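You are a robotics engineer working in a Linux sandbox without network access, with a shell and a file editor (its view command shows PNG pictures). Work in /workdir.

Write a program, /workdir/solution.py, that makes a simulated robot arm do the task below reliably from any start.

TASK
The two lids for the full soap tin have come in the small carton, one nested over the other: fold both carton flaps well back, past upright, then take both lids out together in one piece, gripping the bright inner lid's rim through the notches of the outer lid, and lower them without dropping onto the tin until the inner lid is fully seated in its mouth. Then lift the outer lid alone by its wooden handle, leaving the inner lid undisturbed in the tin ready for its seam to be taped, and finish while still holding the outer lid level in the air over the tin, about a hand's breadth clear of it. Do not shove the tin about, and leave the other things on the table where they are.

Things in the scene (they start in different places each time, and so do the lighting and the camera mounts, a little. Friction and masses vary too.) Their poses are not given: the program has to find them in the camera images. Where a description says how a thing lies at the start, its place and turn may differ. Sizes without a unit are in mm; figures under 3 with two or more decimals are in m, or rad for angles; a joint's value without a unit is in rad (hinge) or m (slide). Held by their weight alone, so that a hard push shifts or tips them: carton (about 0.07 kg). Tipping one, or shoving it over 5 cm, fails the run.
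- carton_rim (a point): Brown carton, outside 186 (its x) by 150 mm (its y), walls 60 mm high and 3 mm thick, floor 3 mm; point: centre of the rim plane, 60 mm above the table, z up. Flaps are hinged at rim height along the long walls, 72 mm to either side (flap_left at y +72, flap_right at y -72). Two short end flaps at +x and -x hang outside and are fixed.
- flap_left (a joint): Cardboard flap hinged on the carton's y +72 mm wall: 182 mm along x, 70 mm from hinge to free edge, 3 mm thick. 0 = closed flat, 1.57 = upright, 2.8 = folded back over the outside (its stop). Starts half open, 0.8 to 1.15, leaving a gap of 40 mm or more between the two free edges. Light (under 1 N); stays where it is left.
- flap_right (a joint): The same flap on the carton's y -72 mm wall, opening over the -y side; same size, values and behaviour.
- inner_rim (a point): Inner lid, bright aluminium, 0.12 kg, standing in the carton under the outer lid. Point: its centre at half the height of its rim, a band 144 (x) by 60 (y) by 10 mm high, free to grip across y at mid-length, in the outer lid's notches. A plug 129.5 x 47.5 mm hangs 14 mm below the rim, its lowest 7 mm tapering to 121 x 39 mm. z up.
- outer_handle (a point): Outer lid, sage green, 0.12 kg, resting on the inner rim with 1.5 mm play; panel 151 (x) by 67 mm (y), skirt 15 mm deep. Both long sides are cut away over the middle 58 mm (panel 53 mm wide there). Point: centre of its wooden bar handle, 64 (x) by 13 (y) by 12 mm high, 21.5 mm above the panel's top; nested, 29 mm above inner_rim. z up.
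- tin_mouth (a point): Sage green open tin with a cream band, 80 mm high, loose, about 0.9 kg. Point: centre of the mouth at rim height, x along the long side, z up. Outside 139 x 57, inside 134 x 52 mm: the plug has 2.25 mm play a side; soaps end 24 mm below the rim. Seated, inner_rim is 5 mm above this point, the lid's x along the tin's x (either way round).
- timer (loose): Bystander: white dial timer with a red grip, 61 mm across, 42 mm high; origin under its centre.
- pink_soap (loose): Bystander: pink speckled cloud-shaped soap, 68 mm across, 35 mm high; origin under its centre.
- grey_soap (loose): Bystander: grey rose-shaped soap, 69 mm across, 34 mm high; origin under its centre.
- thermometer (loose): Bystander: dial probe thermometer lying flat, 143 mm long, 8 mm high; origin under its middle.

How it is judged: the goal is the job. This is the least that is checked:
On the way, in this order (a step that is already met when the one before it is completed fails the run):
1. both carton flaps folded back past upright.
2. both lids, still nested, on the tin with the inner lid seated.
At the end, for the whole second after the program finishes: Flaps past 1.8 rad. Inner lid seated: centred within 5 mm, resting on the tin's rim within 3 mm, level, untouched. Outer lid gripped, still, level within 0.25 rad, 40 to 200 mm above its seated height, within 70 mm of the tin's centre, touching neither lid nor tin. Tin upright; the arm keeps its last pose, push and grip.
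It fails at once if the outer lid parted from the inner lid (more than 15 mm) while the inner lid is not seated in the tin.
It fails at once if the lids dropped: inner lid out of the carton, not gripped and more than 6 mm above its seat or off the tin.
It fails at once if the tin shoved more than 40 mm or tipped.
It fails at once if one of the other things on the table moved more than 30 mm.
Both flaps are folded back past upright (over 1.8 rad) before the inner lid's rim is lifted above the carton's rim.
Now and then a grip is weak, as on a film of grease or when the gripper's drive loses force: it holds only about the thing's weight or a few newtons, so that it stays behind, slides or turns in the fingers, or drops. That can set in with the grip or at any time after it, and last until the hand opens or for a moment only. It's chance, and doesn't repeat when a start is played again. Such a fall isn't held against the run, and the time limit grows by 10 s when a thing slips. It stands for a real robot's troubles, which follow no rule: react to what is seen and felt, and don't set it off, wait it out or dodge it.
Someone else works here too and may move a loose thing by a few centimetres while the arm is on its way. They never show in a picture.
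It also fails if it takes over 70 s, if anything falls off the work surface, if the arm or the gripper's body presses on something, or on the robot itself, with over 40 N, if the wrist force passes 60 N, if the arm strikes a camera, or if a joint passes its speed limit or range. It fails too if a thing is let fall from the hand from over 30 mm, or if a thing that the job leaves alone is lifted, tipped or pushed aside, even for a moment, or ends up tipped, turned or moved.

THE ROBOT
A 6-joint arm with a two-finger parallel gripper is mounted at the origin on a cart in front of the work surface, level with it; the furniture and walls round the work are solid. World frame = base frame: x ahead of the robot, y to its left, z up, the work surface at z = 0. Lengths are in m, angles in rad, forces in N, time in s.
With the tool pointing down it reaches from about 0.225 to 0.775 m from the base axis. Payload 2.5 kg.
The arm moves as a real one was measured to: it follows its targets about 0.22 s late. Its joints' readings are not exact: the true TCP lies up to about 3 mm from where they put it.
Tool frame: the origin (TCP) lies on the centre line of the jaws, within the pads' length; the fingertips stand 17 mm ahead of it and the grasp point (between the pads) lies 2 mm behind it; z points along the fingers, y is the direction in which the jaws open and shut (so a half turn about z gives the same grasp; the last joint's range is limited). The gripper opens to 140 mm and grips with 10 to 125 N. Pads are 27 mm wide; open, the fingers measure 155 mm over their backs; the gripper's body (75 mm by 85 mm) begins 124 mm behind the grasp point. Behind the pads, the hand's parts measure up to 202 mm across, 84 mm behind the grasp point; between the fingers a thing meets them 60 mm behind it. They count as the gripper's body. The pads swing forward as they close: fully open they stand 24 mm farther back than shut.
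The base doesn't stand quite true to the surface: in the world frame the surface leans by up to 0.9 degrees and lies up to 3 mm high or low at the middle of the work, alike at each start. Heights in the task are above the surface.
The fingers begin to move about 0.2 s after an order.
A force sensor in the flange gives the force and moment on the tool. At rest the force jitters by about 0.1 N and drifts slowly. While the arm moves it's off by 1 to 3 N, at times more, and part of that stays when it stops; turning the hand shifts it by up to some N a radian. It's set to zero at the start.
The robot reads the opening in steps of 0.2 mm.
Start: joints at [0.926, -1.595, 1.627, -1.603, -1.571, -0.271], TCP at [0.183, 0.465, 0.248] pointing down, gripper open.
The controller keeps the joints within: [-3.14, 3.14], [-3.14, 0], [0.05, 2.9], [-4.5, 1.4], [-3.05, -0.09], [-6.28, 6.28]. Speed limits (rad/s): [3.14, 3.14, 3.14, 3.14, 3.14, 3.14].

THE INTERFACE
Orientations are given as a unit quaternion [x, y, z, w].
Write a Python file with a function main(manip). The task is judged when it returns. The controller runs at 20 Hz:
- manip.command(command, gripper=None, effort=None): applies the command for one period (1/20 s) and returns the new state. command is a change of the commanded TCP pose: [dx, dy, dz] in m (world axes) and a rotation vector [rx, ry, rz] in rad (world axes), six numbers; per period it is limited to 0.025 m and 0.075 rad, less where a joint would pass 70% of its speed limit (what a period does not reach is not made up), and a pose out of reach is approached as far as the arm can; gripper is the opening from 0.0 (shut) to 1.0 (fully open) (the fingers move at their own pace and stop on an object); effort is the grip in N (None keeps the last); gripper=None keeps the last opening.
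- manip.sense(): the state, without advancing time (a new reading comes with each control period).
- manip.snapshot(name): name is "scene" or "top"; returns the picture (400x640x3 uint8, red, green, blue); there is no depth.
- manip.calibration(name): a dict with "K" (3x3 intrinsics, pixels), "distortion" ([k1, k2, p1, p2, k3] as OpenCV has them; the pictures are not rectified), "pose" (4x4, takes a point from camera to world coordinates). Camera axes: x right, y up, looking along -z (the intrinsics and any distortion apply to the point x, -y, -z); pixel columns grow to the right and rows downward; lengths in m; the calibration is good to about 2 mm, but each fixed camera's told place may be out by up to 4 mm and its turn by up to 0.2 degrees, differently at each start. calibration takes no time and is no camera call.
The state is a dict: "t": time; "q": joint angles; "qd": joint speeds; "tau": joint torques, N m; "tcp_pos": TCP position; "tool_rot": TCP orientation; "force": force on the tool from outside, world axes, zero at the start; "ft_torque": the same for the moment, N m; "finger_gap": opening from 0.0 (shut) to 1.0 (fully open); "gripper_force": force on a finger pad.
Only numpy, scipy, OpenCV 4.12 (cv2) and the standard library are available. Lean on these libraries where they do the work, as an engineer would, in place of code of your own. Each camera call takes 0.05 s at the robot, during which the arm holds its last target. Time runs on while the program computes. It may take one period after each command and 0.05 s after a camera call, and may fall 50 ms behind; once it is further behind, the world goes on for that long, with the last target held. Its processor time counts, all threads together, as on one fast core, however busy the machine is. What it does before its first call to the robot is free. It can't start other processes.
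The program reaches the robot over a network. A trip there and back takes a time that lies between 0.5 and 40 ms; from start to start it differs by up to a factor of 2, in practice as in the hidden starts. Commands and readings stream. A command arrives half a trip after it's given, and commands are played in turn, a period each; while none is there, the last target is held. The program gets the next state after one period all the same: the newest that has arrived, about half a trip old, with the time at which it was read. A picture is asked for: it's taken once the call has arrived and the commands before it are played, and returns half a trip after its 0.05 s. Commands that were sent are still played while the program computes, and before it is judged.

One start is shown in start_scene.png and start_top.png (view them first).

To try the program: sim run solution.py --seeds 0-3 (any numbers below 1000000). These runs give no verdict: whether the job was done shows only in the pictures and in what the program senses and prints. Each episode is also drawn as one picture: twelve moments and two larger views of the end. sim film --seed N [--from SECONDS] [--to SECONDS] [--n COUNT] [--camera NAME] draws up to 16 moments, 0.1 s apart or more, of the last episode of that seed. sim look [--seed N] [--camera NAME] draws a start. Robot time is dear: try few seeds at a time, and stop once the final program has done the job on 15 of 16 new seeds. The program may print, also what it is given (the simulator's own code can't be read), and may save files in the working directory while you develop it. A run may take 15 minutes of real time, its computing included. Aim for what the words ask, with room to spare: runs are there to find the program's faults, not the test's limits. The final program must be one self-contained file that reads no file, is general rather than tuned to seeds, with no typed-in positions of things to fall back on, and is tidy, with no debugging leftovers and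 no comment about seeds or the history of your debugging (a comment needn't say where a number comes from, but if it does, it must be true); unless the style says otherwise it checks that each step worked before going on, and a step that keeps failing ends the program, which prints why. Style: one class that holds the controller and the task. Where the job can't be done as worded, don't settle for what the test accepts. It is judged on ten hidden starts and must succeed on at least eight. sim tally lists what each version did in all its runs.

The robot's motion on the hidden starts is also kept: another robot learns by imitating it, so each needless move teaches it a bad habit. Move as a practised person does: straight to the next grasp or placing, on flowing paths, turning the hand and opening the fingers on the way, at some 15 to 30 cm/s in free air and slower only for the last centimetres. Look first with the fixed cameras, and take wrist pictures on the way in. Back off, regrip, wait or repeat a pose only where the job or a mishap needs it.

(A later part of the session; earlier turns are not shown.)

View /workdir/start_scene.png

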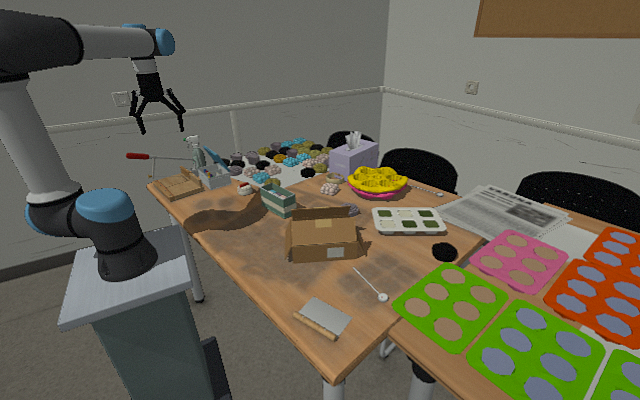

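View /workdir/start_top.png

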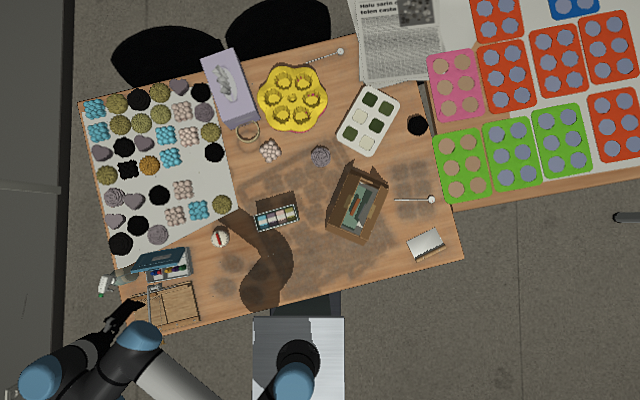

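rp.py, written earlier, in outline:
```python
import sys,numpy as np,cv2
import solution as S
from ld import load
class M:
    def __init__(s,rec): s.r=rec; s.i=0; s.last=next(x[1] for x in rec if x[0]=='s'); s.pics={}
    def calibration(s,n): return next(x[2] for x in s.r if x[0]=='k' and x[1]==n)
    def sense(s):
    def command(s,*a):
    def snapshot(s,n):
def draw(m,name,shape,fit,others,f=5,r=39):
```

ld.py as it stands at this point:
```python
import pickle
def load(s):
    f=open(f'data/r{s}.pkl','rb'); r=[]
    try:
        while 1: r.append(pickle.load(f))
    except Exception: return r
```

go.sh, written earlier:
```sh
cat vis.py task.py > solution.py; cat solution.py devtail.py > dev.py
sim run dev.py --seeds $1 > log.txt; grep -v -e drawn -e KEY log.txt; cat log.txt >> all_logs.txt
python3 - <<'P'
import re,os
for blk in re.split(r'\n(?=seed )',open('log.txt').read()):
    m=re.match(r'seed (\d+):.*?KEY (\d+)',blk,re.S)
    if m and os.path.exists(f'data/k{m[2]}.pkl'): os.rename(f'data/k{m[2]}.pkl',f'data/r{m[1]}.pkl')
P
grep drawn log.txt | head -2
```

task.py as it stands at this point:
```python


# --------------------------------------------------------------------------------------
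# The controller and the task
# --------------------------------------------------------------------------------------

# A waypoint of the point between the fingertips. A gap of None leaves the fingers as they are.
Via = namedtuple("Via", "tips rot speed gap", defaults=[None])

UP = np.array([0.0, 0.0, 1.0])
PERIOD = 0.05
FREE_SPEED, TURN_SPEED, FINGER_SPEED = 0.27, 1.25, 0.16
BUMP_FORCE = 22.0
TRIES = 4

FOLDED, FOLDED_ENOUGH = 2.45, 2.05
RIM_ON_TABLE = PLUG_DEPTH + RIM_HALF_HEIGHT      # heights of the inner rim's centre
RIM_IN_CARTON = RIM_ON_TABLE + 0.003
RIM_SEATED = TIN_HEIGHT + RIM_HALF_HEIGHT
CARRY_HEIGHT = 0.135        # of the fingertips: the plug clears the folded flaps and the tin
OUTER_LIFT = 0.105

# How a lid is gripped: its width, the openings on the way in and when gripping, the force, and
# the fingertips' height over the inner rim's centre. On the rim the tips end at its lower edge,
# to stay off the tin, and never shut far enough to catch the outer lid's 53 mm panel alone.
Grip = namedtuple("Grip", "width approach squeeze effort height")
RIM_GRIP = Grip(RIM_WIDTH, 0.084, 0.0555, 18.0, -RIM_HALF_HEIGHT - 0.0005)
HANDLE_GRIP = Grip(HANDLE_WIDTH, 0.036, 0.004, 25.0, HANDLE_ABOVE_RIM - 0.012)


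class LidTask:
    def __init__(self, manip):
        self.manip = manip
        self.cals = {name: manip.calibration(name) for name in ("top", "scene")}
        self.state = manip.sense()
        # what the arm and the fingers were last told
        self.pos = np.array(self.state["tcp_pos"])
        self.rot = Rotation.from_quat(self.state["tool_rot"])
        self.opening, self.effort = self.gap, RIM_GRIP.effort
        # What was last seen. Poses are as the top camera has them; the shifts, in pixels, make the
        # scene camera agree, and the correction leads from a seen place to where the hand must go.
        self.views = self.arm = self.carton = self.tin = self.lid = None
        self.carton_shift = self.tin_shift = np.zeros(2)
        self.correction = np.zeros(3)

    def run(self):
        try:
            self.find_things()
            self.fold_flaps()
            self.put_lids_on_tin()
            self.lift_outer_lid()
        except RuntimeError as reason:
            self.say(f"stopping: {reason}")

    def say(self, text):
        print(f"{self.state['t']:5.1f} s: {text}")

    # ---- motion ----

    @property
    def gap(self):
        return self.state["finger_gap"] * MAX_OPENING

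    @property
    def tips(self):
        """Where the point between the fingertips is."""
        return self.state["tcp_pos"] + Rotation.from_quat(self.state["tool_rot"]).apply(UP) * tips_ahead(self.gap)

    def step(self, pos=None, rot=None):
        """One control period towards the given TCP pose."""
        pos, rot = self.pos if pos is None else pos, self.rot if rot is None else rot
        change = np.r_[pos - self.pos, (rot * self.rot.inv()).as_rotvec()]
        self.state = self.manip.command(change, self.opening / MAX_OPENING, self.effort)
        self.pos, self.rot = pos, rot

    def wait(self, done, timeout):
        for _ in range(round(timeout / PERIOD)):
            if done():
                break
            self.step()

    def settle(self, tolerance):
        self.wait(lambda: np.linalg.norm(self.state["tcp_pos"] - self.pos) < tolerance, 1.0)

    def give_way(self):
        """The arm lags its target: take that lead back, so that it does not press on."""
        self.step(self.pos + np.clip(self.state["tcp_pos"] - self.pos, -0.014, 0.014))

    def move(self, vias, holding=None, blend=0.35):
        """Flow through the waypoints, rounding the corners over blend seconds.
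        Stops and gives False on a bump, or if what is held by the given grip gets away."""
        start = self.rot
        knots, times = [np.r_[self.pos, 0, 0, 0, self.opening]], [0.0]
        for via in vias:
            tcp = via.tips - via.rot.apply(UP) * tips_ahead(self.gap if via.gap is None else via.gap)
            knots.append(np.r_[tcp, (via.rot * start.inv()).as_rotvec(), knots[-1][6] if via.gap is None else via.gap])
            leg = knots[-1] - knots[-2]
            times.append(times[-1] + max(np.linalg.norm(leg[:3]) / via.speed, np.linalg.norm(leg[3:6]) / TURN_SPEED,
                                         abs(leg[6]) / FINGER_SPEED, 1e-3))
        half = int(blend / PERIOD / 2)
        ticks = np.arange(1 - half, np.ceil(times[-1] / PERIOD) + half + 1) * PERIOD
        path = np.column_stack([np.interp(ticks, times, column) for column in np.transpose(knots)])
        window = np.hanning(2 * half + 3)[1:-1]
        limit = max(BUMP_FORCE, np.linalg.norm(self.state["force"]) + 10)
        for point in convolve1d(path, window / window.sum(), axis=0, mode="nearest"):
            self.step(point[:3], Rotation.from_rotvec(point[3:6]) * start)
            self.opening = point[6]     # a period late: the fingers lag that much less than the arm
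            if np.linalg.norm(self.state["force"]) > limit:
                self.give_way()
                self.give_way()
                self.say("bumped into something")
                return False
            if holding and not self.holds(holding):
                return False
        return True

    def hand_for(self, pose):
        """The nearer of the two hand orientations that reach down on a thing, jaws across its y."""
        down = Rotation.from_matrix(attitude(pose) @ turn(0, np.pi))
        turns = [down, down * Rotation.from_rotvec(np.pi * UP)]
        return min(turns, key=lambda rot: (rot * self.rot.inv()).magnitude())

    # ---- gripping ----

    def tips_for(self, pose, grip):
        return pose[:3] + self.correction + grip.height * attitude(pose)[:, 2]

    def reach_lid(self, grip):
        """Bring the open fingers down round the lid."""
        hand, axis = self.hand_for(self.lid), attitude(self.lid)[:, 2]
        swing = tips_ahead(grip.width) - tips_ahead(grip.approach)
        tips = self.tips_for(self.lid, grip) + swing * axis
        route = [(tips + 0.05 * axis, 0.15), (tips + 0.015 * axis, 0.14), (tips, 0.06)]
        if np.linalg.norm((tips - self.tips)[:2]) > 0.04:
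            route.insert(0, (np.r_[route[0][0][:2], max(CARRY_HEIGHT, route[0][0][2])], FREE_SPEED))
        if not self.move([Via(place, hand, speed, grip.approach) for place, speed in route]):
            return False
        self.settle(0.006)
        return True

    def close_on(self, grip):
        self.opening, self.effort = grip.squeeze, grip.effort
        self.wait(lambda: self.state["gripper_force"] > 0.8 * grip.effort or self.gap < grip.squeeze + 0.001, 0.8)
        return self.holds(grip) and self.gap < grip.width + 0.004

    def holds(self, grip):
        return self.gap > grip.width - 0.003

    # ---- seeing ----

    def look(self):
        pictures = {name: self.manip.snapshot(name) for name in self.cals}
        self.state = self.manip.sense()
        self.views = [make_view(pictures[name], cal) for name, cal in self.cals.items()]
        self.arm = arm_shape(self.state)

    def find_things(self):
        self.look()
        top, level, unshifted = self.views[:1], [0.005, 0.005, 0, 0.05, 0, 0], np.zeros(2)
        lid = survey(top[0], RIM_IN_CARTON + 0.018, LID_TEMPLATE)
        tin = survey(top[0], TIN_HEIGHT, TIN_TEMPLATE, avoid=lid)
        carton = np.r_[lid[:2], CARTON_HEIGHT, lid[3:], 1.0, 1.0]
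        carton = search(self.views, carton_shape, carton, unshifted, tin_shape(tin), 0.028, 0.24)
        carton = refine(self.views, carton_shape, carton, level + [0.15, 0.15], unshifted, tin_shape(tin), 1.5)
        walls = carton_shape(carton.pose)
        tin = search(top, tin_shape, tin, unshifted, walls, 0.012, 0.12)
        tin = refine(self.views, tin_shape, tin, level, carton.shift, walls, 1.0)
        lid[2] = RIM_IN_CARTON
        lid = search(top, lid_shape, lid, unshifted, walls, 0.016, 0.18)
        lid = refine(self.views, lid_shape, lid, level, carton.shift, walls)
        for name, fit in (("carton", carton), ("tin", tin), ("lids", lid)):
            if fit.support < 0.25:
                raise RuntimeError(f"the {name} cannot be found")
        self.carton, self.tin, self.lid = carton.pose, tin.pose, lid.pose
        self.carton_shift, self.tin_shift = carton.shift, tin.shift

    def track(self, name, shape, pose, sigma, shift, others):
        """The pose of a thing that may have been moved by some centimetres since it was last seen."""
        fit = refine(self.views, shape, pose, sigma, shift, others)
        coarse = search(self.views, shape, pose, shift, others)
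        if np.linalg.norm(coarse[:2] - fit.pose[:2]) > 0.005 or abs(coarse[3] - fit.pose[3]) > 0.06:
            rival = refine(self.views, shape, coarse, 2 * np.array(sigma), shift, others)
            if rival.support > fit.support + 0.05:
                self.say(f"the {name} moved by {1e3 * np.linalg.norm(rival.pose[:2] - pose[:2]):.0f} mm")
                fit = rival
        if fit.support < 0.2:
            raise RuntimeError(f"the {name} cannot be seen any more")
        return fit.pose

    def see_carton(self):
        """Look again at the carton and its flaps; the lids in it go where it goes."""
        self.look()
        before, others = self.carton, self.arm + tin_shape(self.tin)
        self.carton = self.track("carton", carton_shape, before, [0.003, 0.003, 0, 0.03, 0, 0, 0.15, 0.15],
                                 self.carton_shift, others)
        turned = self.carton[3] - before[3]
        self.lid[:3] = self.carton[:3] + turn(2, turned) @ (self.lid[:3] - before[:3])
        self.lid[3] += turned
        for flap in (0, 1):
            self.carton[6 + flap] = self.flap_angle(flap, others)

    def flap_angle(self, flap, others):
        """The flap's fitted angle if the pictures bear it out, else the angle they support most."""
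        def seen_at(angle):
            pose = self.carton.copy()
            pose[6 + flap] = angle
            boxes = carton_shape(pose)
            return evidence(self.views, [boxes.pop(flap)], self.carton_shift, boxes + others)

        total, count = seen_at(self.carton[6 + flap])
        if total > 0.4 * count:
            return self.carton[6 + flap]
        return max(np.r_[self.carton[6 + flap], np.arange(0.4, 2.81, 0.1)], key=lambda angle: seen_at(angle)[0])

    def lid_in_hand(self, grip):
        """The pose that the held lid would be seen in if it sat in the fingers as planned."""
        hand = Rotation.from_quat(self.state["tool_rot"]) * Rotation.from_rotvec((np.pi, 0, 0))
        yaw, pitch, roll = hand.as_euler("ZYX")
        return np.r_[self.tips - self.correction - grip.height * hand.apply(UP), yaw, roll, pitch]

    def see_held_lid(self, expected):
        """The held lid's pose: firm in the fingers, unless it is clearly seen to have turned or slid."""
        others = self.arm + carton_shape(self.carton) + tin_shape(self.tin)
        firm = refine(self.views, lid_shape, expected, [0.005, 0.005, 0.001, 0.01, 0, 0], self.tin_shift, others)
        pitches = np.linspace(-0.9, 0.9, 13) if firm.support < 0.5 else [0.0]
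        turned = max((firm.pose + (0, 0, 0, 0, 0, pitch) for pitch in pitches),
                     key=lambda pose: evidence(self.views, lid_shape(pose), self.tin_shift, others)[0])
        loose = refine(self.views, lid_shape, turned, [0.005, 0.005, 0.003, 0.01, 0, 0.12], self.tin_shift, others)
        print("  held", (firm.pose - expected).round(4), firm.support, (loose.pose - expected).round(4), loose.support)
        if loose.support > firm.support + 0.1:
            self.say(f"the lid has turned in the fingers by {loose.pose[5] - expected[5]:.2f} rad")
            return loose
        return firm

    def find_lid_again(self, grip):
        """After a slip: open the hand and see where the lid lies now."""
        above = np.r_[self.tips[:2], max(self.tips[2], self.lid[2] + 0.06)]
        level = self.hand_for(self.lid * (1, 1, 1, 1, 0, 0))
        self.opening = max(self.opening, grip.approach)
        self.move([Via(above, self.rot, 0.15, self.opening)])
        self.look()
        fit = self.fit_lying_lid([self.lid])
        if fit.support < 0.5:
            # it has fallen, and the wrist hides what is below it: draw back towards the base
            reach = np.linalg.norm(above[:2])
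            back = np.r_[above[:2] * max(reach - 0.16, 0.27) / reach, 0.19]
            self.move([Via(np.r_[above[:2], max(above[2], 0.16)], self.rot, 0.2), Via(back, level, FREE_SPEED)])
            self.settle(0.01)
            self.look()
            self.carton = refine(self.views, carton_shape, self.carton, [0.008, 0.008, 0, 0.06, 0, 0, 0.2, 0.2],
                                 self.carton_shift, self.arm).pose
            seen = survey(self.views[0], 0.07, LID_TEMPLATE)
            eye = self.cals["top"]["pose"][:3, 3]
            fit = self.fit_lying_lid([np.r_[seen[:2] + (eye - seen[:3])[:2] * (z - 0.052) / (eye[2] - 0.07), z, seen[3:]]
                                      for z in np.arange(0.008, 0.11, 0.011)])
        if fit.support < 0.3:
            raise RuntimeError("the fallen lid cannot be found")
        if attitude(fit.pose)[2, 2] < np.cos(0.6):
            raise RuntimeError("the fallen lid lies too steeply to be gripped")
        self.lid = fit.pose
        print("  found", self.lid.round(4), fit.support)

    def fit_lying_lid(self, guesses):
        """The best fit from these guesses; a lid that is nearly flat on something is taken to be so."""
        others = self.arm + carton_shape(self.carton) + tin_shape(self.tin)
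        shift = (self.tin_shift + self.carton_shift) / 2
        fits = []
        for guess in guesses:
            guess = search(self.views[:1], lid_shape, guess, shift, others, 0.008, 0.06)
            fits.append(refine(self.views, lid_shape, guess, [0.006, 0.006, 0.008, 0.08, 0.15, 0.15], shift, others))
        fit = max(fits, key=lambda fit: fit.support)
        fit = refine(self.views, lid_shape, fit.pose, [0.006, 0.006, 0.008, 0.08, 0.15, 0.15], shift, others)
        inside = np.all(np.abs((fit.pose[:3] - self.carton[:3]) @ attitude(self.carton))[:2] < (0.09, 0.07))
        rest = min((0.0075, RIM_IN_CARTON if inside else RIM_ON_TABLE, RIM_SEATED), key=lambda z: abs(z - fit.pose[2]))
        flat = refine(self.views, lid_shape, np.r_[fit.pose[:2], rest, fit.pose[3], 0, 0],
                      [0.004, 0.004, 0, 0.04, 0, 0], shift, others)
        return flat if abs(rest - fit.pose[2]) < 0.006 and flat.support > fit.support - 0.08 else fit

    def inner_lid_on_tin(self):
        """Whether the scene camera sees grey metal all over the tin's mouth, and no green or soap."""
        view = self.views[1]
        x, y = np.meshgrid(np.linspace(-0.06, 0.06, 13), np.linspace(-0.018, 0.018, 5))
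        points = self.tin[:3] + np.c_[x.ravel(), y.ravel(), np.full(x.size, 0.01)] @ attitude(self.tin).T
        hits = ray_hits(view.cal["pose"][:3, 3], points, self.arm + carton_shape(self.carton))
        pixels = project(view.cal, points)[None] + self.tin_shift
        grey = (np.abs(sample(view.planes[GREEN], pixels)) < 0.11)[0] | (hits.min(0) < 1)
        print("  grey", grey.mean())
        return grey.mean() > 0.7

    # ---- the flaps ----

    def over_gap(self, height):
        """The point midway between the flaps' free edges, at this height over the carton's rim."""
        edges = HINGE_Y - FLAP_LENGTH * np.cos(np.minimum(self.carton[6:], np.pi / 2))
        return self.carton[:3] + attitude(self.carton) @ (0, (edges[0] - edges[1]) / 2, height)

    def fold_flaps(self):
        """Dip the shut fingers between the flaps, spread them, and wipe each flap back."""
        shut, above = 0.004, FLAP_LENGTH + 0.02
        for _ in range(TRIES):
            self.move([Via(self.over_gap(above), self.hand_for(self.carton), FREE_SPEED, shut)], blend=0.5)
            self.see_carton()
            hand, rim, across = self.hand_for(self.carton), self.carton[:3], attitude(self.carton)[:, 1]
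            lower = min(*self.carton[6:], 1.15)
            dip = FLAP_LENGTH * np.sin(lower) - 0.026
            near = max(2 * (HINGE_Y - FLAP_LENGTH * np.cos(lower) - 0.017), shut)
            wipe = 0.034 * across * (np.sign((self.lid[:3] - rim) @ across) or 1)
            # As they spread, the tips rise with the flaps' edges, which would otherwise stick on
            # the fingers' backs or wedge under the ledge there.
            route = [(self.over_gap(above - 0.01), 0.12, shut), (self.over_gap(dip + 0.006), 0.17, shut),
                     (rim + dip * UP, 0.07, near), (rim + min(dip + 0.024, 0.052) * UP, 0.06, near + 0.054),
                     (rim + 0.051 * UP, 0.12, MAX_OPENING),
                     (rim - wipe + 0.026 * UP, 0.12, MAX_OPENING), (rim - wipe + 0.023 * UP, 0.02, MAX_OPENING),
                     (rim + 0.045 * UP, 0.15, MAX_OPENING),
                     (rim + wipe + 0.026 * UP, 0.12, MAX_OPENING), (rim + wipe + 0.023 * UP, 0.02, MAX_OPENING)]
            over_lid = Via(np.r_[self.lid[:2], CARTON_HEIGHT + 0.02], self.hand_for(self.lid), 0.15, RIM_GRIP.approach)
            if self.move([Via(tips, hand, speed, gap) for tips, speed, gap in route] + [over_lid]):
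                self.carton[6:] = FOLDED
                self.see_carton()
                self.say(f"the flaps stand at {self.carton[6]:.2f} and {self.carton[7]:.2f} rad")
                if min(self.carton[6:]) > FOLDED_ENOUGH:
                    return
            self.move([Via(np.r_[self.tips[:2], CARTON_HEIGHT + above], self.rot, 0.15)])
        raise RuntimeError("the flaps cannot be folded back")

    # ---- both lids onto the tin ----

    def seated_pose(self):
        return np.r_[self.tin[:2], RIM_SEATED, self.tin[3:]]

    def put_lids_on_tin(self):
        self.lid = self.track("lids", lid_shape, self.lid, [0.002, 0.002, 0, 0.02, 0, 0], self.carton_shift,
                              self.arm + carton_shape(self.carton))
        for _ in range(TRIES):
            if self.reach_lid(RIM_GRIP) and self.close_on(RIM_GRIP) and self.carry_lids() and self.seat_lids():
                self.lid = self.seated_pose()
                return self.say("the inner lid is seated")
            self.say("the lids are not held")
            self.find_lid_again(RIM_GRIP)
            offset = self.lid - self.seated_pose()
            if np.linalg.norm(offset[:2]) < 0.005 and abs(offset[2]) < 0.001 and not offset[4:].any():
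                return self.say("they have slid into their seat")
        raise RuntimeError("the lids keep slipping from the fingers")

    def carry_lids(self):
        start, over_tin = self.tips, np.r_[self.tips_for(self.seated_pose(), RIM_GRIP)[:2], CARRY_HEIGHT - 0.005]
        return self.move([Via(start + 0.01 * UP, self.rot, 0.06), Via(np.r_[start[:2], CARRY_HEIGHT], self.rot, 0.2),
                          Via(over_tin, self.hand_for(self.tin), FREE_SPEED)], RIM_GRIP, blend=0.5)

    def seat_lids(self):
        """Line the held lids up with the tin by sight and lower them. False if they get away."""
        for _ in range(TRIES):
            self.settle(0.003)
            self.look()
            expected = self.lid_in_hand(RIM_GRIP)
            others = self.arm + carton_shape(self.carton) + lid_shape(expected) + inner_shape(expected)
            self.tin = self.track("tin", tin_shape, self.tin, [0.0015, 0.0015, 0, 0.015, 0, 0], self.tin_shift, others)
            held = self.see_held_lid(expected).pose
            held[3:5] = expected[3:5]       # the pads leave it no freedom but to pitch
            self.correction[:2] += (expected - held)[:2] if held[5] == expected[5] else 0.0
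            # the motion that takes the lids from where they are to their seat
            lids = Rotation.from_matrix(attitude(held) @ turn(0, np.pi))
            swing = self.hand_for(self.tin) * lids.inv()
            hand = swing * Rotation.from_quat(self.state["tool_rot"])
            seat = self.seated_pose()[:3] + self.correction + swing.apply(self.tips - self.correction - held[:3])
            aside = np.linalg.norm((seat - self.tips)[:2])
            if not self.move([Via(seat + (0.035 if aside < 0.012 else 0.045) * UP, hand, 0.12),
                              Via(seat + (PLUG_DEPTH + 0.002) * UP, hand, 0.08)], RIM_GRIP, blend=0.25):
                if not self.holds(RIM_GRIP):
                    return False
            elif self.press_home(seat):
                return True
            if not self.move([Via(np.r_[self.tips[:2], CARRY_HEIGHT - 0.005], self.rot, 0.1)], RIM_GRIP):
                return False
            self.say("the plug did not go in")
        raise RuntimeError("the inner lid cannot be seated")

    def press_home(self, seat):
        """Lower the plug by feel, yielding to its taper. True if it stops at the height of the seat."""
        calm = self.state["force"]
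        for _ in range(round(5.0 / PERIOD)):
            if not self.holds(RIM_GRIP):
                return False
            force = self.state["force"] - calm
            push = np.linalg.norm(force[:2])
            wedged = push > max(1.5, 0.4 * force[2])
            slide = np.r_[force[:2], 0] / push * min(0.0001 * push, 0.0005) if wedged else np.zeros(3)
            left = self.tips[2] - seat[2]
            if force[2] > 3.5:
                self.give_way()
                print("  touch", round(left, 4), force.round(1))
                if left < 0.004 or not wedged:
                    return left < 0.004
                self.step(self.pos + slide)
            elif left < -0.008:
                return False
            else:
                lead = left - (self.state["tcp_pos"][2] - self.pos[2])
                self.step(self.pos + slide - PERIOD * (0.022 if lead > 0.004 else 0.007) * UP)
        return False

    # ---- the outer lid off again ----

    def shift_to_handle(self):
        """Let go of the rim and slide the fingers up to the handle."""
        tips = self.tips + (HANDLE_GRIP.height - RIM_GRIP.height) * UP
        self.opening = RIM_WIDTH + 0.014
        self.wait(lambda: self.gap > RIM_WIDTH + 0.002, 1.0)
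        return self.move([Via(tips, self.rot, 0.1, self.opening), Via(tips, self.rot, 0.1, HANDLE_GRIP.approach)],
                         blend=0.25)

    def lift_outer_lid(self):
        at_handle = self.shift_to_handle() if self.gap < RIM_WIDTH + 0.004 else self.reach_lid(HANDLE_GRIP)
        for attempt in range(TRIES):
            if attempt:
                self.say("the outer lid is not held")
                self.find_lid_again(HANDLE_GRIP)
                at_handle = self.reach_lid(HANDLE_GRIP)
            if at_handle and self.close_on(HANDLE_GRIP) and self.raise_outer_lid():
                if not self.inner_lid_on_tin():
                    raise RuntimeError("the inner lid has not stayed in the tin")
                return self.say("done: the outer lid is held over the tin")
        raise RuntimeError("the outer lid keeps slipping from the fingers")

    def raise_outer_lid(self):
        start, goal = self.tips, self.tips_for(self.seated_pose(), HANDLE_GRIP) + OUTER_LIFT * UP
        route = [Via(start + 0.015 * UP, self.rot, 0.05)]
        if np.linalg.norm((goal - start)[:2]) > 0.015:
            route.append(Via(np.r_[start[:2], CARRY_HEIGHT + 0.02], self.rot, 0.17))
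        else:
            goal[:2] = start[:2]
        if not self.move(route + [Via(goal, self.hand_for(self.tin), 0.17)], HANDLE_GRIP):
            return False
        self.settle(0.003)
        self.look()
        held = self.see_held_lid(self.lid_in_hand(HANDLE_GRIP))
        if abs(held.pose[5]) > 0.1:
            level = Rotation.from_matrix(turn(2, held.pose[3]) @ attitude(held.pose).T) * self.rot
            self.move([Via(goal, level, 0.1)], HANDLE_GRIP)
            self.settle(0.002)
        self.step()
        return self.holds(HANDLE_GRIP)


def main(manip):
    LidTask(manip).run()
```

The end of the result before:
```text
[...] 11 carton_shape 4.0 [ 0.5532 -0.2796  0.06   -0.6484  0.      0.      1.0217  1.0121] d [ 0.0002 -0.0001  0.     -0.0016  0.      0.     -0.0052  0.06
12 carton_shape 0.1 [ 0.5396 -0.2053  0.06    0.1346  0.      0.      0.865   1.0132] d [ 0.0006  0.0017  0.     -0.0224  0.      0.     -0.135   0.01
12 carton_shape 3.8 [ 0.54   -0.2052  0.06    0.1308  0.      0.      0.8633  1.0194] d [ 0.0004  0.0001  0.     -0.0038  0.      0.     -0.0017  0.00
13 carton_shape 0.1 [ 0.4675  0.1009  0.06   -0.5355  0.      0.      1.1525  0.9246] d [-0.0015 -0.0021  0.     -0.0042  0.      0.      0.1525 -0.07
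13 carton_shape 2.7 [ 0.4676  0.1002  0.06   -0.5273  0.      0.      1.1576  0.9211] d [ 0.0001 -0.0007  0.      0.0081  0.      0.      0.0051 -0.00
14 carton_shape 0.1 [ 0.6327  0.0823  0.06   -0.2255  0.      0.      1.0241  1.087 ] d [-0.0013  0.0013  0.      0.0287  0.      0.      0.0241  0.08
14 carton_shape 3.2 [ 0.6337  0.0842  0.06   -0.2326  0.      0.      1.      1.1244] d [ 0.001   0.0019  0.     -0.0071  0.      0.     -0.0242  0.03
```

```bash
cd /workdir; cat > fl.py <<'E'
import sys,io,contextlib,numpy as np,solution as S
from rp import M
from ld import load
def fa(self,flap,others):
    def seen_at(angle):
        pose=self.carton.copy(); pose[6+flap]=angle; b=S.carton_shape(pose)
        return S.evidence(self.views,[b.pop(flap)],self.carton_shift,b+others)
    A=np.arange(.4,2.81,.1); E=np.array([seen_at(a) for a in A]); c=seen_at(self.carton[6+flap])
    lo=np.argmax(np.where(A<2,E[:,0],-9)); hi=np.argmax(np.where(A>2,E[:,0],-9))
    out.append('%.2f %3.0f/%3d lo %.1f %3.0f/%3d hi %.1f %3.0f/%3d'%(self.carton[6+flap],*c,A[lo],*E[lo],A[hi],*E[hi]))
    return self.carton[6+flap]
S.LidTask.flap_angle=fa
for s in sys.argv[1:]:
    out=[]
    with contextlib.redirect_stdout(io.StringIO()):
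        try: S.main(M(load(s)))
        except IndexError: pass
    print('%2s'%s,' | '.join(out[:4]))
E
python3 fl.py 0 1 2 3 4 5 6 7 8 9 10 11 12 13 14
```

```text
 0 1.10  45/ 90 lo 1.1  45/ 90 hi 2.1   5/138 | 0.90  74/ 95 lo 0.9  74/ 95 hi 2.6  14/186 | 2.33  60/114 lo 2.0  34/106 hi 2.3  60/113 | 2.42 112/158 lo 2.0  37/133 hi 2.4 112/158
 1 0.81  65/ 82 lo 0.8  65/ 82 hi 2.8  14/ 82 | 1.08  75/115 lo 1.2  80/130 hi 2.8  16/181 | 2.46  69/ 79 lo 2.0  29/ 56 hi 2.6  69/ 86 | 2.44  89/149 lo 1.9  45/139 hi 2.4  89/148
 2 1.05  61/ 91 lo 1.1  59/ 91 hi 2.1  23/187 | 1.07   7/ 20 lo 1.3  16/ 36 hi 2.8  21/ 73 | 2.46 112/162 lo 1.9  83/157 hi 2.4 112/162 | 2.47  56/ 77 lo 1.3  19/ 41 hi 2.5  56/ 78
 3 1.00  47/ 70 lo 0.9  51/ 77 hi 2.4  17/108 | 0.96  62/ 96 lo 1.0  63/ 96 hi 2.2  21/165 | 2.34  60/104 lo 2.0  35/ 89 hi 2.3  59/101 | 2.51 111/155 lo 1.8  43/123 hi 2.5 111/155
 4 1.02  50/113 lo 1.1  52/111 hi 2.1  20/134 | 1.14  50/ 68 lo 1.2  50/ 69 hi 2.8  22/136 | 2.42  87/124 lo 2.0  52/112 hi 2.5  86/125 | 2.47 112/150 lo 1.4  47/ 91 hi 2.5 111/151
 5 1.13  79/ 90 lo 1.1  86/ 97 hi 2.8  64/ 99 | 1.08  64/ 93 lo 1.1  64/ 93 hi 2.7  25/139 | 2.41  96/127 lo 1.3  60/ 88 hi 2.4  96/127 | 2.43  61/ 88 lo 1.8  45/ 90 hi 2.6  63/124
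 6 0.86  51/ 87 lo 0.9  50/ 87 hi 2.8   9/183 | 0.83  20/ 35 lo 0.8  20/ 36 hi 2.7  36/ 92 | 2.41 102/153 lo 2.0  74/153 hi 2.4 102/153 | 2.57  75/100 lo 1.8  20/ 66 hi 2.6  74/100
 7 0.96  81/104 lo 1.0  82/105 hi 2.5  23/105 | 0.95  38/ 44 lo 1.0  47/ 54 hi 2.8  14/177 | 2.41  83/113 lo 1.9  51/ 88 hi 2.4  83/113 | 2.49  86/136 lo 1.7  48/107 hi 2.6  93/171
 8 0.99  40/ 79 lo 1.0  40/ 80 hi 2.4  19/176 | 0.90  32/ 45 lo 1.0  33/ 47 hi 2.7  23/105 | 2.39 105/144 lo 2.0  66/134 hi 2.4 104/144 | 2.51  72/104 lo 1.8  31/ 92 hi 2.5  72/104
 9 0.93  72/101 lo 0.9  71/100 hi 2.7  24/ 99 | 0.91  65/ 94 lo 1.0  66/ 97 hi 2.8   7/177 | 2.42  36/ 88 lo 1.9  28/ 63 hi 2.5  36/ 91 | 2.44 126/173 lo 1.7  57/118 hi 2.4 124/173
10 1.16  39/ 77 lo 1.2  51/ 90 hi 2.8  13/189 | 1.13  22/ 29 lo 1.2  24/ 31 hi 2.8  10/ 74 | 2.46  84/148 lo 2.0  56/148 hi 2.4  84/148 | 2.46  88/128 lo 1.3  15/ 48 hi 2.4  78/127
11 1.02  95/137 lo 1.0  94/136 hi 2.2  29/184 | 1.01   6/ 16 lo 2.0   8/ 47 hi 2.8  12/ 52 | 2.06  25/129 lo 1.0  38/ 58 hi 2.1  25/130 | 2.59  26/ 94 lo 2.0  11/ 92 hi 2.8  31/105
12 0.86  60/121 lo 0.9  56/114 hi 2.5  31/159 | 1.02  39/ 47 lo 1.0  40/ 48 hi 2.7  17/112 | 2.44  89/131 lo 2.0  56/121 hi 2.5  89/133 | 2.47  84/127 lo 1.8  41/109 hi 2.5  88/132
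13 1.16  88/102 lo 1.1  93/108 hi 2.7  47/113 | 0.92  51/ 91 lo 1.0  57/ 99 hi 2.8  23/150 | 2.46  87/122 lo 1.4  47/ 87 hi 2.5  87/123 | 2.48  69/110 lo 2.0  39/109 hi 2.5  95/139
14 1.00  56/ 73 lo 1.0  56/ 73 hi 2.8  33/ 70 | 1.12  29/ 38 lo 1.1  30/ 39 hi 2.8  18/120 | 2.52  70/ 88 lo 1.3  46/ 73 hi 2.6  71/ 89 | 2.34  39/ 80 lo 2.0  29/ 80 hi 2.6  43/118
```

```bash
cd /workdir; python3 - <<'E'
t=open('task.py').read()
def between(a,b,new):
    global t
    i=t.index(a); j=t.index(b,i); t=t[:i]+new+t[j:]
def rep(a,b):
    global t
    assert t.count(a)==1,a
    t=t.replace(a,b)
between("    def see_carton","    def lid_in_hand",'''    def place_carton(self, pose):
        """Take a new pose for the carton; the lids in it go where it goes."""
        turned = pose[3] - self.carton[3]
        self.lid[:3] = pose[:3] + turn(2, turned) @ (self.lid[:3] - self.carton[:3])
        self.lid[3] += turned
        self.carton = pose

    def track_carton(self, flap_sigma):
        """Look whether the carton has moved. False if it does not look as expected."""
        self.look()
        fit = self.track("carton", carton_shape, self.carton, [0.003, 0.003, 0, 0.03, 0, 0, flap_sigma, flap_sigma],
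                         self.carton_shift, self.arm + tin_shape(self.tin))
        if fit.support > 0.35:
            self.place_carton(fit.pose)
        return fit.support > 0.35

    def flap_evidence(self, carton, flap, angle):
        pose = carton.copy()
        pose[6 + flap] = angle
        boxes = carton_shape(pose)
        return evidence(self.views, [boxes.pop(flap)], self.carton_shift, boxes + self.arm + tin_shape(self.tin))

    def flaps_seen_folded(self):
        seen = [self.flap_evidence(self.carton, flap, self.carton[6 + flap]) for flap in (0, 1)]
        return min(self.carton[6:]) > FOLDED_ENOUGH and all(total >= 0.33 * count for total, count in seen)

    def draw_back(self):
        """The wrist hides what is below it: move towards the base for a clear look."""
        here = self.tips
        reach = np.linalg.norm(here[:2])
        back = np.r_[here[:2] * max(reach - 0.18, 0.26) / reach, 0.19]
        level = self.hand_for(self.lid * (1, 1, 1, 1, 0, 0))
        self.move([Via(np.r_[here[:2], max(here[2], 0.16)], self.rot, 0.2), Via(back, level, FREE_SPEED)])
        self.settle(0.01)
        self.look()

    def find_carton_again(self):
        """From a clear view, with nothing taken for granted about the flaps."""
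        others, fits = self.arm + tin_shape(self.tin), []
        for angles in ((1.0, 1.0), (1.0, FOLDED), (FOLDED, 1.0), (FOLDED, FOLDED)):
            pose = search(self.views, carton_shape, np.r_[self.carton[:6], angles], self.carton_shift, others)
            fits.append(refine(self.views, carton_shape, pose, LEVEL + [0.2, 0.2], self.carton_shift, others))
        pose = max(fits, key=lambda fit: fit.support).pose
        for flap in (0, 1):
            pose[6 + flap] = max(np.arange(0.3, 2.81, 0.1), key=lambda angle: self.flap_evidence(pose, flap, angle)[0])
        fit = refine(self.views, carton_shape, pose, LEVEL + [0.1, 0.1], self.carton_shift, others)
        if fit.support < 0.25:
            raise RuntimeError("the carton cannot be found again")
        return fit.pose

''')
rep('''        if fit.support < 0.2:
            raise RuntimeError(f"the {name} cannot be seen any more")
        return fit.pose
''','''        return fit
''')
rep('"""The pose of a thing that may','"""The fit of a thing that may')
rep("top, level, unshifted = self.views[:1], [0.005, 0.005, 0, 0.05, 0, 0], np.zeros(2)","top, unshifted = self.views[:1], np.zeros(2)")
t=t.replace("level + [0.15","LEVEL + [0.15").replace("tin, level,","tin, LEVEL,").replace("lid, level,","lid, LEVEL,")
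rep("TRIES = 4\n","""TRIES = 4
LEVEL = [0.005, 0.005, 0, 0.05, 0, 0]       # how far a fit may move a thing that stands flat
ASKEW = [0.006, 0.006, 0.008, 0.08, 0.15, 0.15]     # and one that has fallen
""")
t=t.replace("guess, [0.006, 0.006, 0.008, 0.08, 0.15, 0.15]","guess, ASKEW").replace("fit.pose, [0.006, 0.006, 0.008, 0.08, 0.15, 0.15]","fit.pose, ASKEW")
rep("-RIM_HALF_HEIGHT - 0.0005","-RIM_HALF_HEIGHT - 0.0015")
between("    def see_held_lid","    def fit_lying_lid",'''    def see_held_lid(self, expected):
        """The held lid's pose. It may have slid; it counts as turned only if that is clearly seen."""
        others = self.arm + carton_shape(self.carton) + tin_shape(self.tin)
        firm = refine(self.views, lid_shape, expected, [0.005, 0.005, 0.003, 0.01, 0, 0], self.tin_shift, others)
        pitches = np.linspace(-0.9, 0.9, 13) if firm.support < 0.45 else [0.0]
        turned = max((firm.pose + (0, 0, 0, 0, 0, pitch) for pitch in pitches),
                     key=lambda pose: evidence(self.views, lid_shape(pose), self.tin_shift, others)[0])
        loose = refine(self.views, lid_shape, turned, [0.005, 0.005, 0.003, 0.01, 0, 0.12], self.tin_shift, others)
        print("  held", (firm.pose - expected).round(4), firm.support, (loose.pose - expected).round(4), loose.support)
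        if loose.support > max(firm.support + 0.1, 0.5):
            self.say(f"the lid has turned in the fingers by {loose.pose[5] - expected[5]:.2f} rad")
            return loose.pose
        return firm.pose

    def find_lid_again(self, grip):
        """After a slip: open the hand and see where the lid lies now."""
        self.opening = max(self.opening, grip.approach)
        self.wait(lambda: self.gap > grip.width + 0.005, 0.6)
        self.move([Via(np.r_[self.tips[:2], max(self.tips[2], self.lid[2] + 0.06)], self.rot, 0.15, self.opening)])
        self.look()
        fit = self.fit_lying_lid([self.lid])
        if fit.support < 0.5:
            self.draw_back()
            self.carton = refine(self.views, carton_shape, self.carton, LEVEL + [0.2, 0.2], self.carton_shift,
                                 self.arm).pose
            # the top camera gives the line of sight to the lid: try heights along it
            seen = survey(self.views[0], 0.07, LID_TEMPLATE)
            sight = self.cals["top"]["pose"][:3, 3] - seen[:3]
            fit = self.fit_lying_lid([np.r_[seen[:3] + sight * rise / sight[2] - 0.018 * UP, seen[3:]]
                                      for rise in np.arange(-0.044, 0.06, 0.011)])
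        print("  found", fit.pose.round(4), fit.support)
        if fit.support < 0.3:
            raise RuntimeError("the fallen lid cannot be found")
        if attitude(fit.pose)[2, 2] < np.cos(0.6):
            raise RuntimeError("the fallen lid lies too steeply to be gripped")
        self.lid = fit.pose

''')
between("    def fold_flaps","    # ---- both lids",'''    def fold_flaps(self):
        for _ in range(TRIES):
            self.move([Via(self.over_gap(OVER_FLAPS), self.hand_for(self.carton), FREE_SPEED, SHUT)], blend=0.5)
            folded = self.track_carton(0.0) and self.spread_flaps() and self.track_carton(0.15)
            if not (folded and self.flaps_seen_folded()):
                self.draw_back()
                self.place_carton(self.find_carton_again())
            self.say(f"the flaps stand at {self.carton[6]:.2f} and {self.carton[7]:.2f} rad")
            if min(self.carton[6:]) > FOLDED_ENOUGH:
                return
            if min(self.carton[6:]) < 0.6:
                raise RuntimeError("a flap is too far shut to be pushed open without shoving the carton")
        raise RuntimeError("the flaps cannot be folded back")

    def spread_flaps(self):
        """Dip the shut fingers between the flaps, open them, wipe each flap back and end over the lids."""
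        hand, rim, across = self.hand_for(self.carton), self.carton[:3], attitude(self.carton)[:, 1]
        lower = min(*self.carton[6:], 1.15)
        dip = FLAP_LENGTH * np.sin(lower) - 0.025
        near = max(2 * (HINGE_Y - FLAP_LENGTH * np.cos(lower) - 0.017), SHUT)
        wipe = 0.034 * across * (np.sign((self.lid[:3] - rim) @ across) or 1)
        # As they spread, the tips rise with the flaps' edges, which would otherwise stick on
        # the fingers' backs or wedge under the ledge there.
        route = [(self.over_gap(OVER_FLAPS - 0.01), 0.12, SHUT), (self.over_gap(dip + 0.006), 0.17, SHUT),
                 (rim + dip * UP, 0.04, near), (rim + min(dip + 0.024, 0.052) * UP, 0.05, near + 0.054),
                 (rim + 0.051 * UP, 0.12, MAX_OPENING),
                 (rim - wipe + 0.026 * UP, 0.12, MAX_OPENING), (rim - wipe + 0.023 * UP, 0.02, MAX_OPENING),
                 (rim + 0.045 * UP, 0.15, MAX_OPENING),
                 (rim + wipe + 0.026 * UP, 0.12, MAX_OPENING), (rim + wipe + 0.023 * UP, 0.02, MAX_OPENING)]
        over_lid = Via(np.r_[self.lid[:2], CARTON_HEIGHT + 0.02], self.hand_for(self.lid), 0.15, RIM_GRIP.approach)
        self.carton[6:] = FOLDED
        return self.move([Via(tips, hand, speed, gap) for tips, speed, gap in route] + [over_lid])

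''')
rep("FOLDED, FOLDED_ENOUGH = 2.45, 2.05\n","""FOLDED, FOLDED_ENOUGH = 2.45, 2.05
OVER_FLAPS = FLAP_LENGTH + 0.02     # the fingertips' height over the carton's rim before they dip in
SHUT = 0.004
""")
rep('''[0.002, 0.002, 0, 0.02, 0, 0], self.carton_shift,
                              self.arm + carton_shape(self.carton))''','''[0.002, 0.002, 0, 0.02, 0, 0], self.carton_shift,
                              self.arm + carton_shape(self.carton)).pose''')
rep('''            self.tin = self.track("tin", tin_shape, self.tin, [0.0015, 0.0015, 0, 0.015, 0, 0], self.tin_shift, others)
            held = self.see_held_lid(expected).pose
''','''            tin = self.track("tin", tin_shape, self.tin, [0.0015, 0.0015, 0, 0.015, 0, 0], self.tin_shift, others)
            if tin.support < 0.2:
                raise RuntimeError("the tin cannot be seen under the lids")
            self.tin = tin.pose
            held = self.see_held_lid(expected)
''')
rep("tips = self.tips + (HANDLE_GRIP.height - RIM_GRIP.height) * UP","tips = np.r_[self.tips[:2], RIM_SEATED + HANDLE_GRIP.height]")
rep('''        if abs(held.pose[5]) > 0.1:
            level = Rotation.from_matrix(turn(2, held.pose[3]) @ attitude(held.pose).T) * self.rot''','''        if abs(held[5]) > 0.1:
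            level = Rotation.from_matrix(turn(2, held[3]) @ attitude(held).T) * self.rot''')
open('task.py','w').write(t)
E
bash go.sh 11-11; bash go.sh 15-26 | cut -c1-170
```

```text
seed 11: ran (17.56 s, 0.21 s of it while the program computed)
  peaks (forces smoothed over 0.04 s; joint_speed as a share of its limit): {'wrist_N': 10.11, 'joint_speed': 0.37}
  printed:
      7.2 s: the flaps stand at 2.41 and 2.48 rad
      held [-0.0022 -0.006  -0.0011 -0.0011  0.      0.    ] 0.7679379 [-0.0023 -0.0063 -0.001  -0.0015  0.     -0.0006] 0.77649903
      touch -0.0011 [-2.7  0.5  6.7]
     13.4 s: the inner lid is seated
      held [-0.0012 -0.0009  0.0016  0.0001  0.      0.    ] 0.6663731 [-0.0012 -0.0015  0.0019  0.0081  0.     -0.0381] 0.68142563
      grey 1.0
     16.2 s: done: the outer lid is held over the tin
1 run
seed 11 drawn, picture: /workdir/pics/film_42_11.png
seed 15: ran (16.83 s, 0.42 s of it while the program computed)
  peaks (forces smoothed over 0.04 s; joint_speed as a share of its limit): {'wrist_N': 12.32, 'joint_speed': 0.22}
  printed:
      6.7 s: the flaps stand at 2.45 and 2.43 rad
      held [-0.0015  0.0021 -0.0022  0.0007  0.      0.    ] 0.7704748 [-0.0015  0.0025 -0.0024  0.0012  0.      0.0002] 0.7709179
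      touch -0.0011 [-1.5 -0.4  8.8]
     12.7 s: the inner lid is seated
      held [ 0.0007 -0.0007  0.0002 -0.0041  0.      0.    ] 0.74804056 [ 0.0008 -0.0007  0.0002 -0.0061  0.      0.0029] 0.747558
      grey 1.0
     15.5 s: done: the outer lid is held over the tin
seed 16: ran (16.42 s, 0.34 s of it while the program computed)
  peaks (forces smoothed over 0.04 s; joint_speed as a share of its limit): {'wrist_N': 6.97, 'joint_speed': 0.18}
  printed:
      6.2 s: the flaps stand at 2.36 and 2.48 rad
      held [ 0.0003 -0.0017 -0.0049 -0.0003  0.      0.    ] 0.70796585 [ 0.0005 -0.0014 -0.0054 -0.0007  0.     -0.0093] 0.7097451
      touch 0.0065 [2.6 1.3 3.5]
      touch 0.0037 [1.4 1.8 3.6]
     12.3 s: the inner lid is seated
      held [ 0.0001 -0.001  -0.0031 -0.0034  0.      0.    ] 0.755701 [ 0.0003 -0.0008 -0.0033 -0.0035  0.      0.007 ] 0.75707364
      grey 1.0
     15.1 s: done: the outer lid is held over the tin
seed 17: ran (1.55 s, 0.12 s of it while the program computed)
  peaks (forces smoothed over 0.04 s; joint_speed as a share of its limit): {'wrist_N': 0.02, 'joint_speed': 0.0}
  printed:
      0.1 s: stopping: the carton cannot be found
seed 18: ran (16.97 s, 0.17 s of it while the program computed)
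  peaks (forces smoothed over 0.04 s; joint_speed as a share of its limit): {'wrist_N': 7.26, 'joint_speed': 0.38}
  printed:
      6.6 s: the flaps stand at 2.48 and 2.38 rad
      held [ 0.0016  0.0058 -0.0033 -0.0045  0.      0.    ] 0.6724014 [ 0.002   0.0062 -0.0033 -0.0024  0.     -0.005 ] 0.64497197
      touch -0.0018 [-0.4  0.9  5.5]
     12.8 s: the inner lid is seated
      held [-0.0008 -0.003  -0.0007 -0.0072  0.      0.    ] 0.7362109 [-0.0007 -0.003  -0.0007 -0.0073  0.     -0.0161] 0.7470115
      grey 1.0
     15.7 s: done: the outer lid is held over the tin
seed 19: stopped at 14.20 s: the force at the wrist passed 60 N (14.2 s, 0.51 s of it while the program computed)
  peaks (forces smoothed over 0.04 s; joint_speed as a share of its limit): {'wrist_N': 60.33, 'joint_speed': 0.21}
  printed:
      6.3 s: the flaps stand at 2.54 and 2.50 rad
      6.3 s: the lids moved by 29 mm
      7.8 s: the lids are not held
      found [ 0.5753  0.0725  0.0075 -0.1897  0.      0.    ] 0.54152894
     12.7 s: bumped into something
     12.7 s: the lids are not held
      found [ 0.5832  0.064   0.0075 -0.2836  0.      0.    ] 0.6265223
seed 20: ran (16.83 s, 0.46 s of it while the program computed)
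  peaks (forces smoothed over 0.04 s; joint_speed as a share of its limit): {'wrist_N': 9.13, 'joint_speed': 0.44}
  printed:
      6.6 s: the flaps stand at 2.34 and 2.58 rad
      held [-0.0007 -0.0051 -0.0006 -0.0028  0.      0.    ] 0.7659909 [-0.0009 -0.0052 -0.0008 -0.0028  0.     -0.0109] 0.7714531
      touch -0.0003 [-1.4 -0.   5.1]
     12.7 s: the inner lid is seated
      held [-0.0005  0.0004 -0.0001 -0.0072  0.      0.    ] 0.8029555 [-0.0004  0.0005 -0.0002 -0.0114  0.      0.0021] 0.80391306
      grey 1.0
     15.5 s: done: the outer lid is held over the tin
seed 21: ran (17.47 s, 0.33 s of it while the program computed)
  peaks (forces smoothed over 0.04 s; joint_speed as a share of its limit): {'wrist_N': 7.03, 'joint_speed': 0.22}
  printed:
      7.1 s: the flaps stand at 2.46 and 2.47 rad
      held [-0.0015  0.0008  0.0005  0.0047  0.      0.    ] 0.5863208 [-0.0015  0.0009  0.0007  0.0071  0.     -0.0121] 0.58737
      touch 0.0001 [-0.8  0.1  5. ]
     13.3 s: the inner lid is seated
      held [ 0.0017  0.0006 -0.0001 -0.0045  0.      0.    ] 0.67299116 [ 0.0019  0.0009 -0.0001 -0.0068  0.     -0.0005] 0.6733522
      grey 1.0
     16.2 s: done: the outer lid is held over the tin
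seed 22: ran (22.45 s, 0.5 s of it while the program computed)
  peaks (forces smoothed over 0.04 s; joint_speed as a share of its limit): {'wrist_N': 9.34, 'joint_speed': 0.25}
  printed:
      6.3 s: the flaps stand at 2.40 and 2.46 rad
      8.2 s: the lids are not held
      found [ 0.5211  0.0598  0.022  -0.3467  0.      0.    ] 0.63500756
      held [-0.0012  0.002  -0.0047  0.002   0.      0.    ] 0.6106105 [-0.0005  0.0039 -0.0037  0.0078  0.      0.0674] 0.63151973
      touch -0.0033 [-0.8  0.6  7.2]
     15.6 s: the inner lid is seated
     17.5 s: the outer lid is not held
      found [ 0.4802 -0.2463  0.085   1.2464  0.      0.    ] 0.7204102
      held [-0.0007 -0.002  -0.002  -0.004   0.      0.    ] 0.7691858 [-0.0006 -0.0017 -0.002  -0.0045  0.      0.0116] 0.76982963
      grey 1.0
     21.1 s: done: the outer lid is held over the tin
seed 23: ran (18.22 s, 0.4 s of it while the program computed)
  peaks (forces smoothed over 0.04 s; joint_speed as a share of its limit): {'wrist_N': 9.59, 'joint_speed': 0.4}
  printed:
      7.5 s: the flaps stand at 2.43 and 2.56 rad
      held [ 0.0001 -0.0058 -0.0003 -0.0006  0.      0.    ] 0.62464637 [ 0.0002 -0.006  -0.0002 -0.0006  0.     -0.0052] 0.6261016
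      touch -0.0006 [-2.7 -1.5  6.4]
     14.0 s: the inner lid is seated
      held [ 0.0003  0.0026  0.0002 -0.0046  0.      0.    ] 0.60195965 [ 0.0005  0.0029 -0.     -0.0067  0.     -0.0088] 0.60304886
      grey 1.0
     16.9 s: done: the outer lid is held over the tin
seed 24: ran (16.79 s, 0.38 s of it while the program computed)
  peaks (forces smoothed over 0.04 s; joint_speed as a share of its limit): {'wrist_N': 9.34, 'joint_speed': 0.51}
  printed:
      6.3 s: the flaps stand at 2.51 and 2.31 rad
      held [-0.0075  0.0106 -0.0018 -0.0042  0.      0.    ] 0.7428961 [-0.0076  0.0109 -0.0017 -0.0061  0.     -0.0055] 0.7436291
      touch -0.0008 [-2.9  0.4  7.7]
     12.7 s: the inner lid is seated
      held [ 0.0015 -0.0017 -0.0004 -0.0031  0.      0.    ] 0.73558015 [ 0.0015 -0.0017 -0.0004 -0.0036  0.     -0.0036] 0.737053
      grey 1.0
     15.5 s: done: the outer lid is held over the tin
seed 25: ran (17.71 s, 0.31 s of it while the program computed)
  peaks (forces smoothed over 0.04 s; joint_speed as a share of its limit): {'wrist_N': 11.75, 'joint_speed': 0.43}
  printed:
      7.1 s: the flaps stand at 2.39 and 2.53 rad
      held [-0.0036 -0.0061 -0.0029 -0.0061  0.      0.    ] 0.73683363 [-0.0035 -0.0062 -0.0029 -0.0092  0.      0.0077] 0.7366552
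      touch -0.002 [-2.3  0.8  8.8]
     13.6 s: the inner lid is seated
      held [ 0.0002  0.0002 -0.0007  0.      0.      0.    ] 0.7336394 [ 0.0002  0.0002 -0.0008  0.0001  0.     -0.0007] 0.73397523
      grey 1.0
     16.4 s: done: the outer lid is held over the tin
seed 26: ran (1.62 s, 0.2 s of it while the program computed)
  peaks (forces smoothed over 0.04 s; joint_speed as a share of its limit): {'wrist_N': 0.02, 'joint_speed': 0.0}
  printed:
      0.1 s: stopping: the carton cannot be found
12 run
seed 15 drawn, picture: /workdir/pics/film_54_15.png
seed 16 drawn, picture: /workdir/pics/film_54_16.png
```

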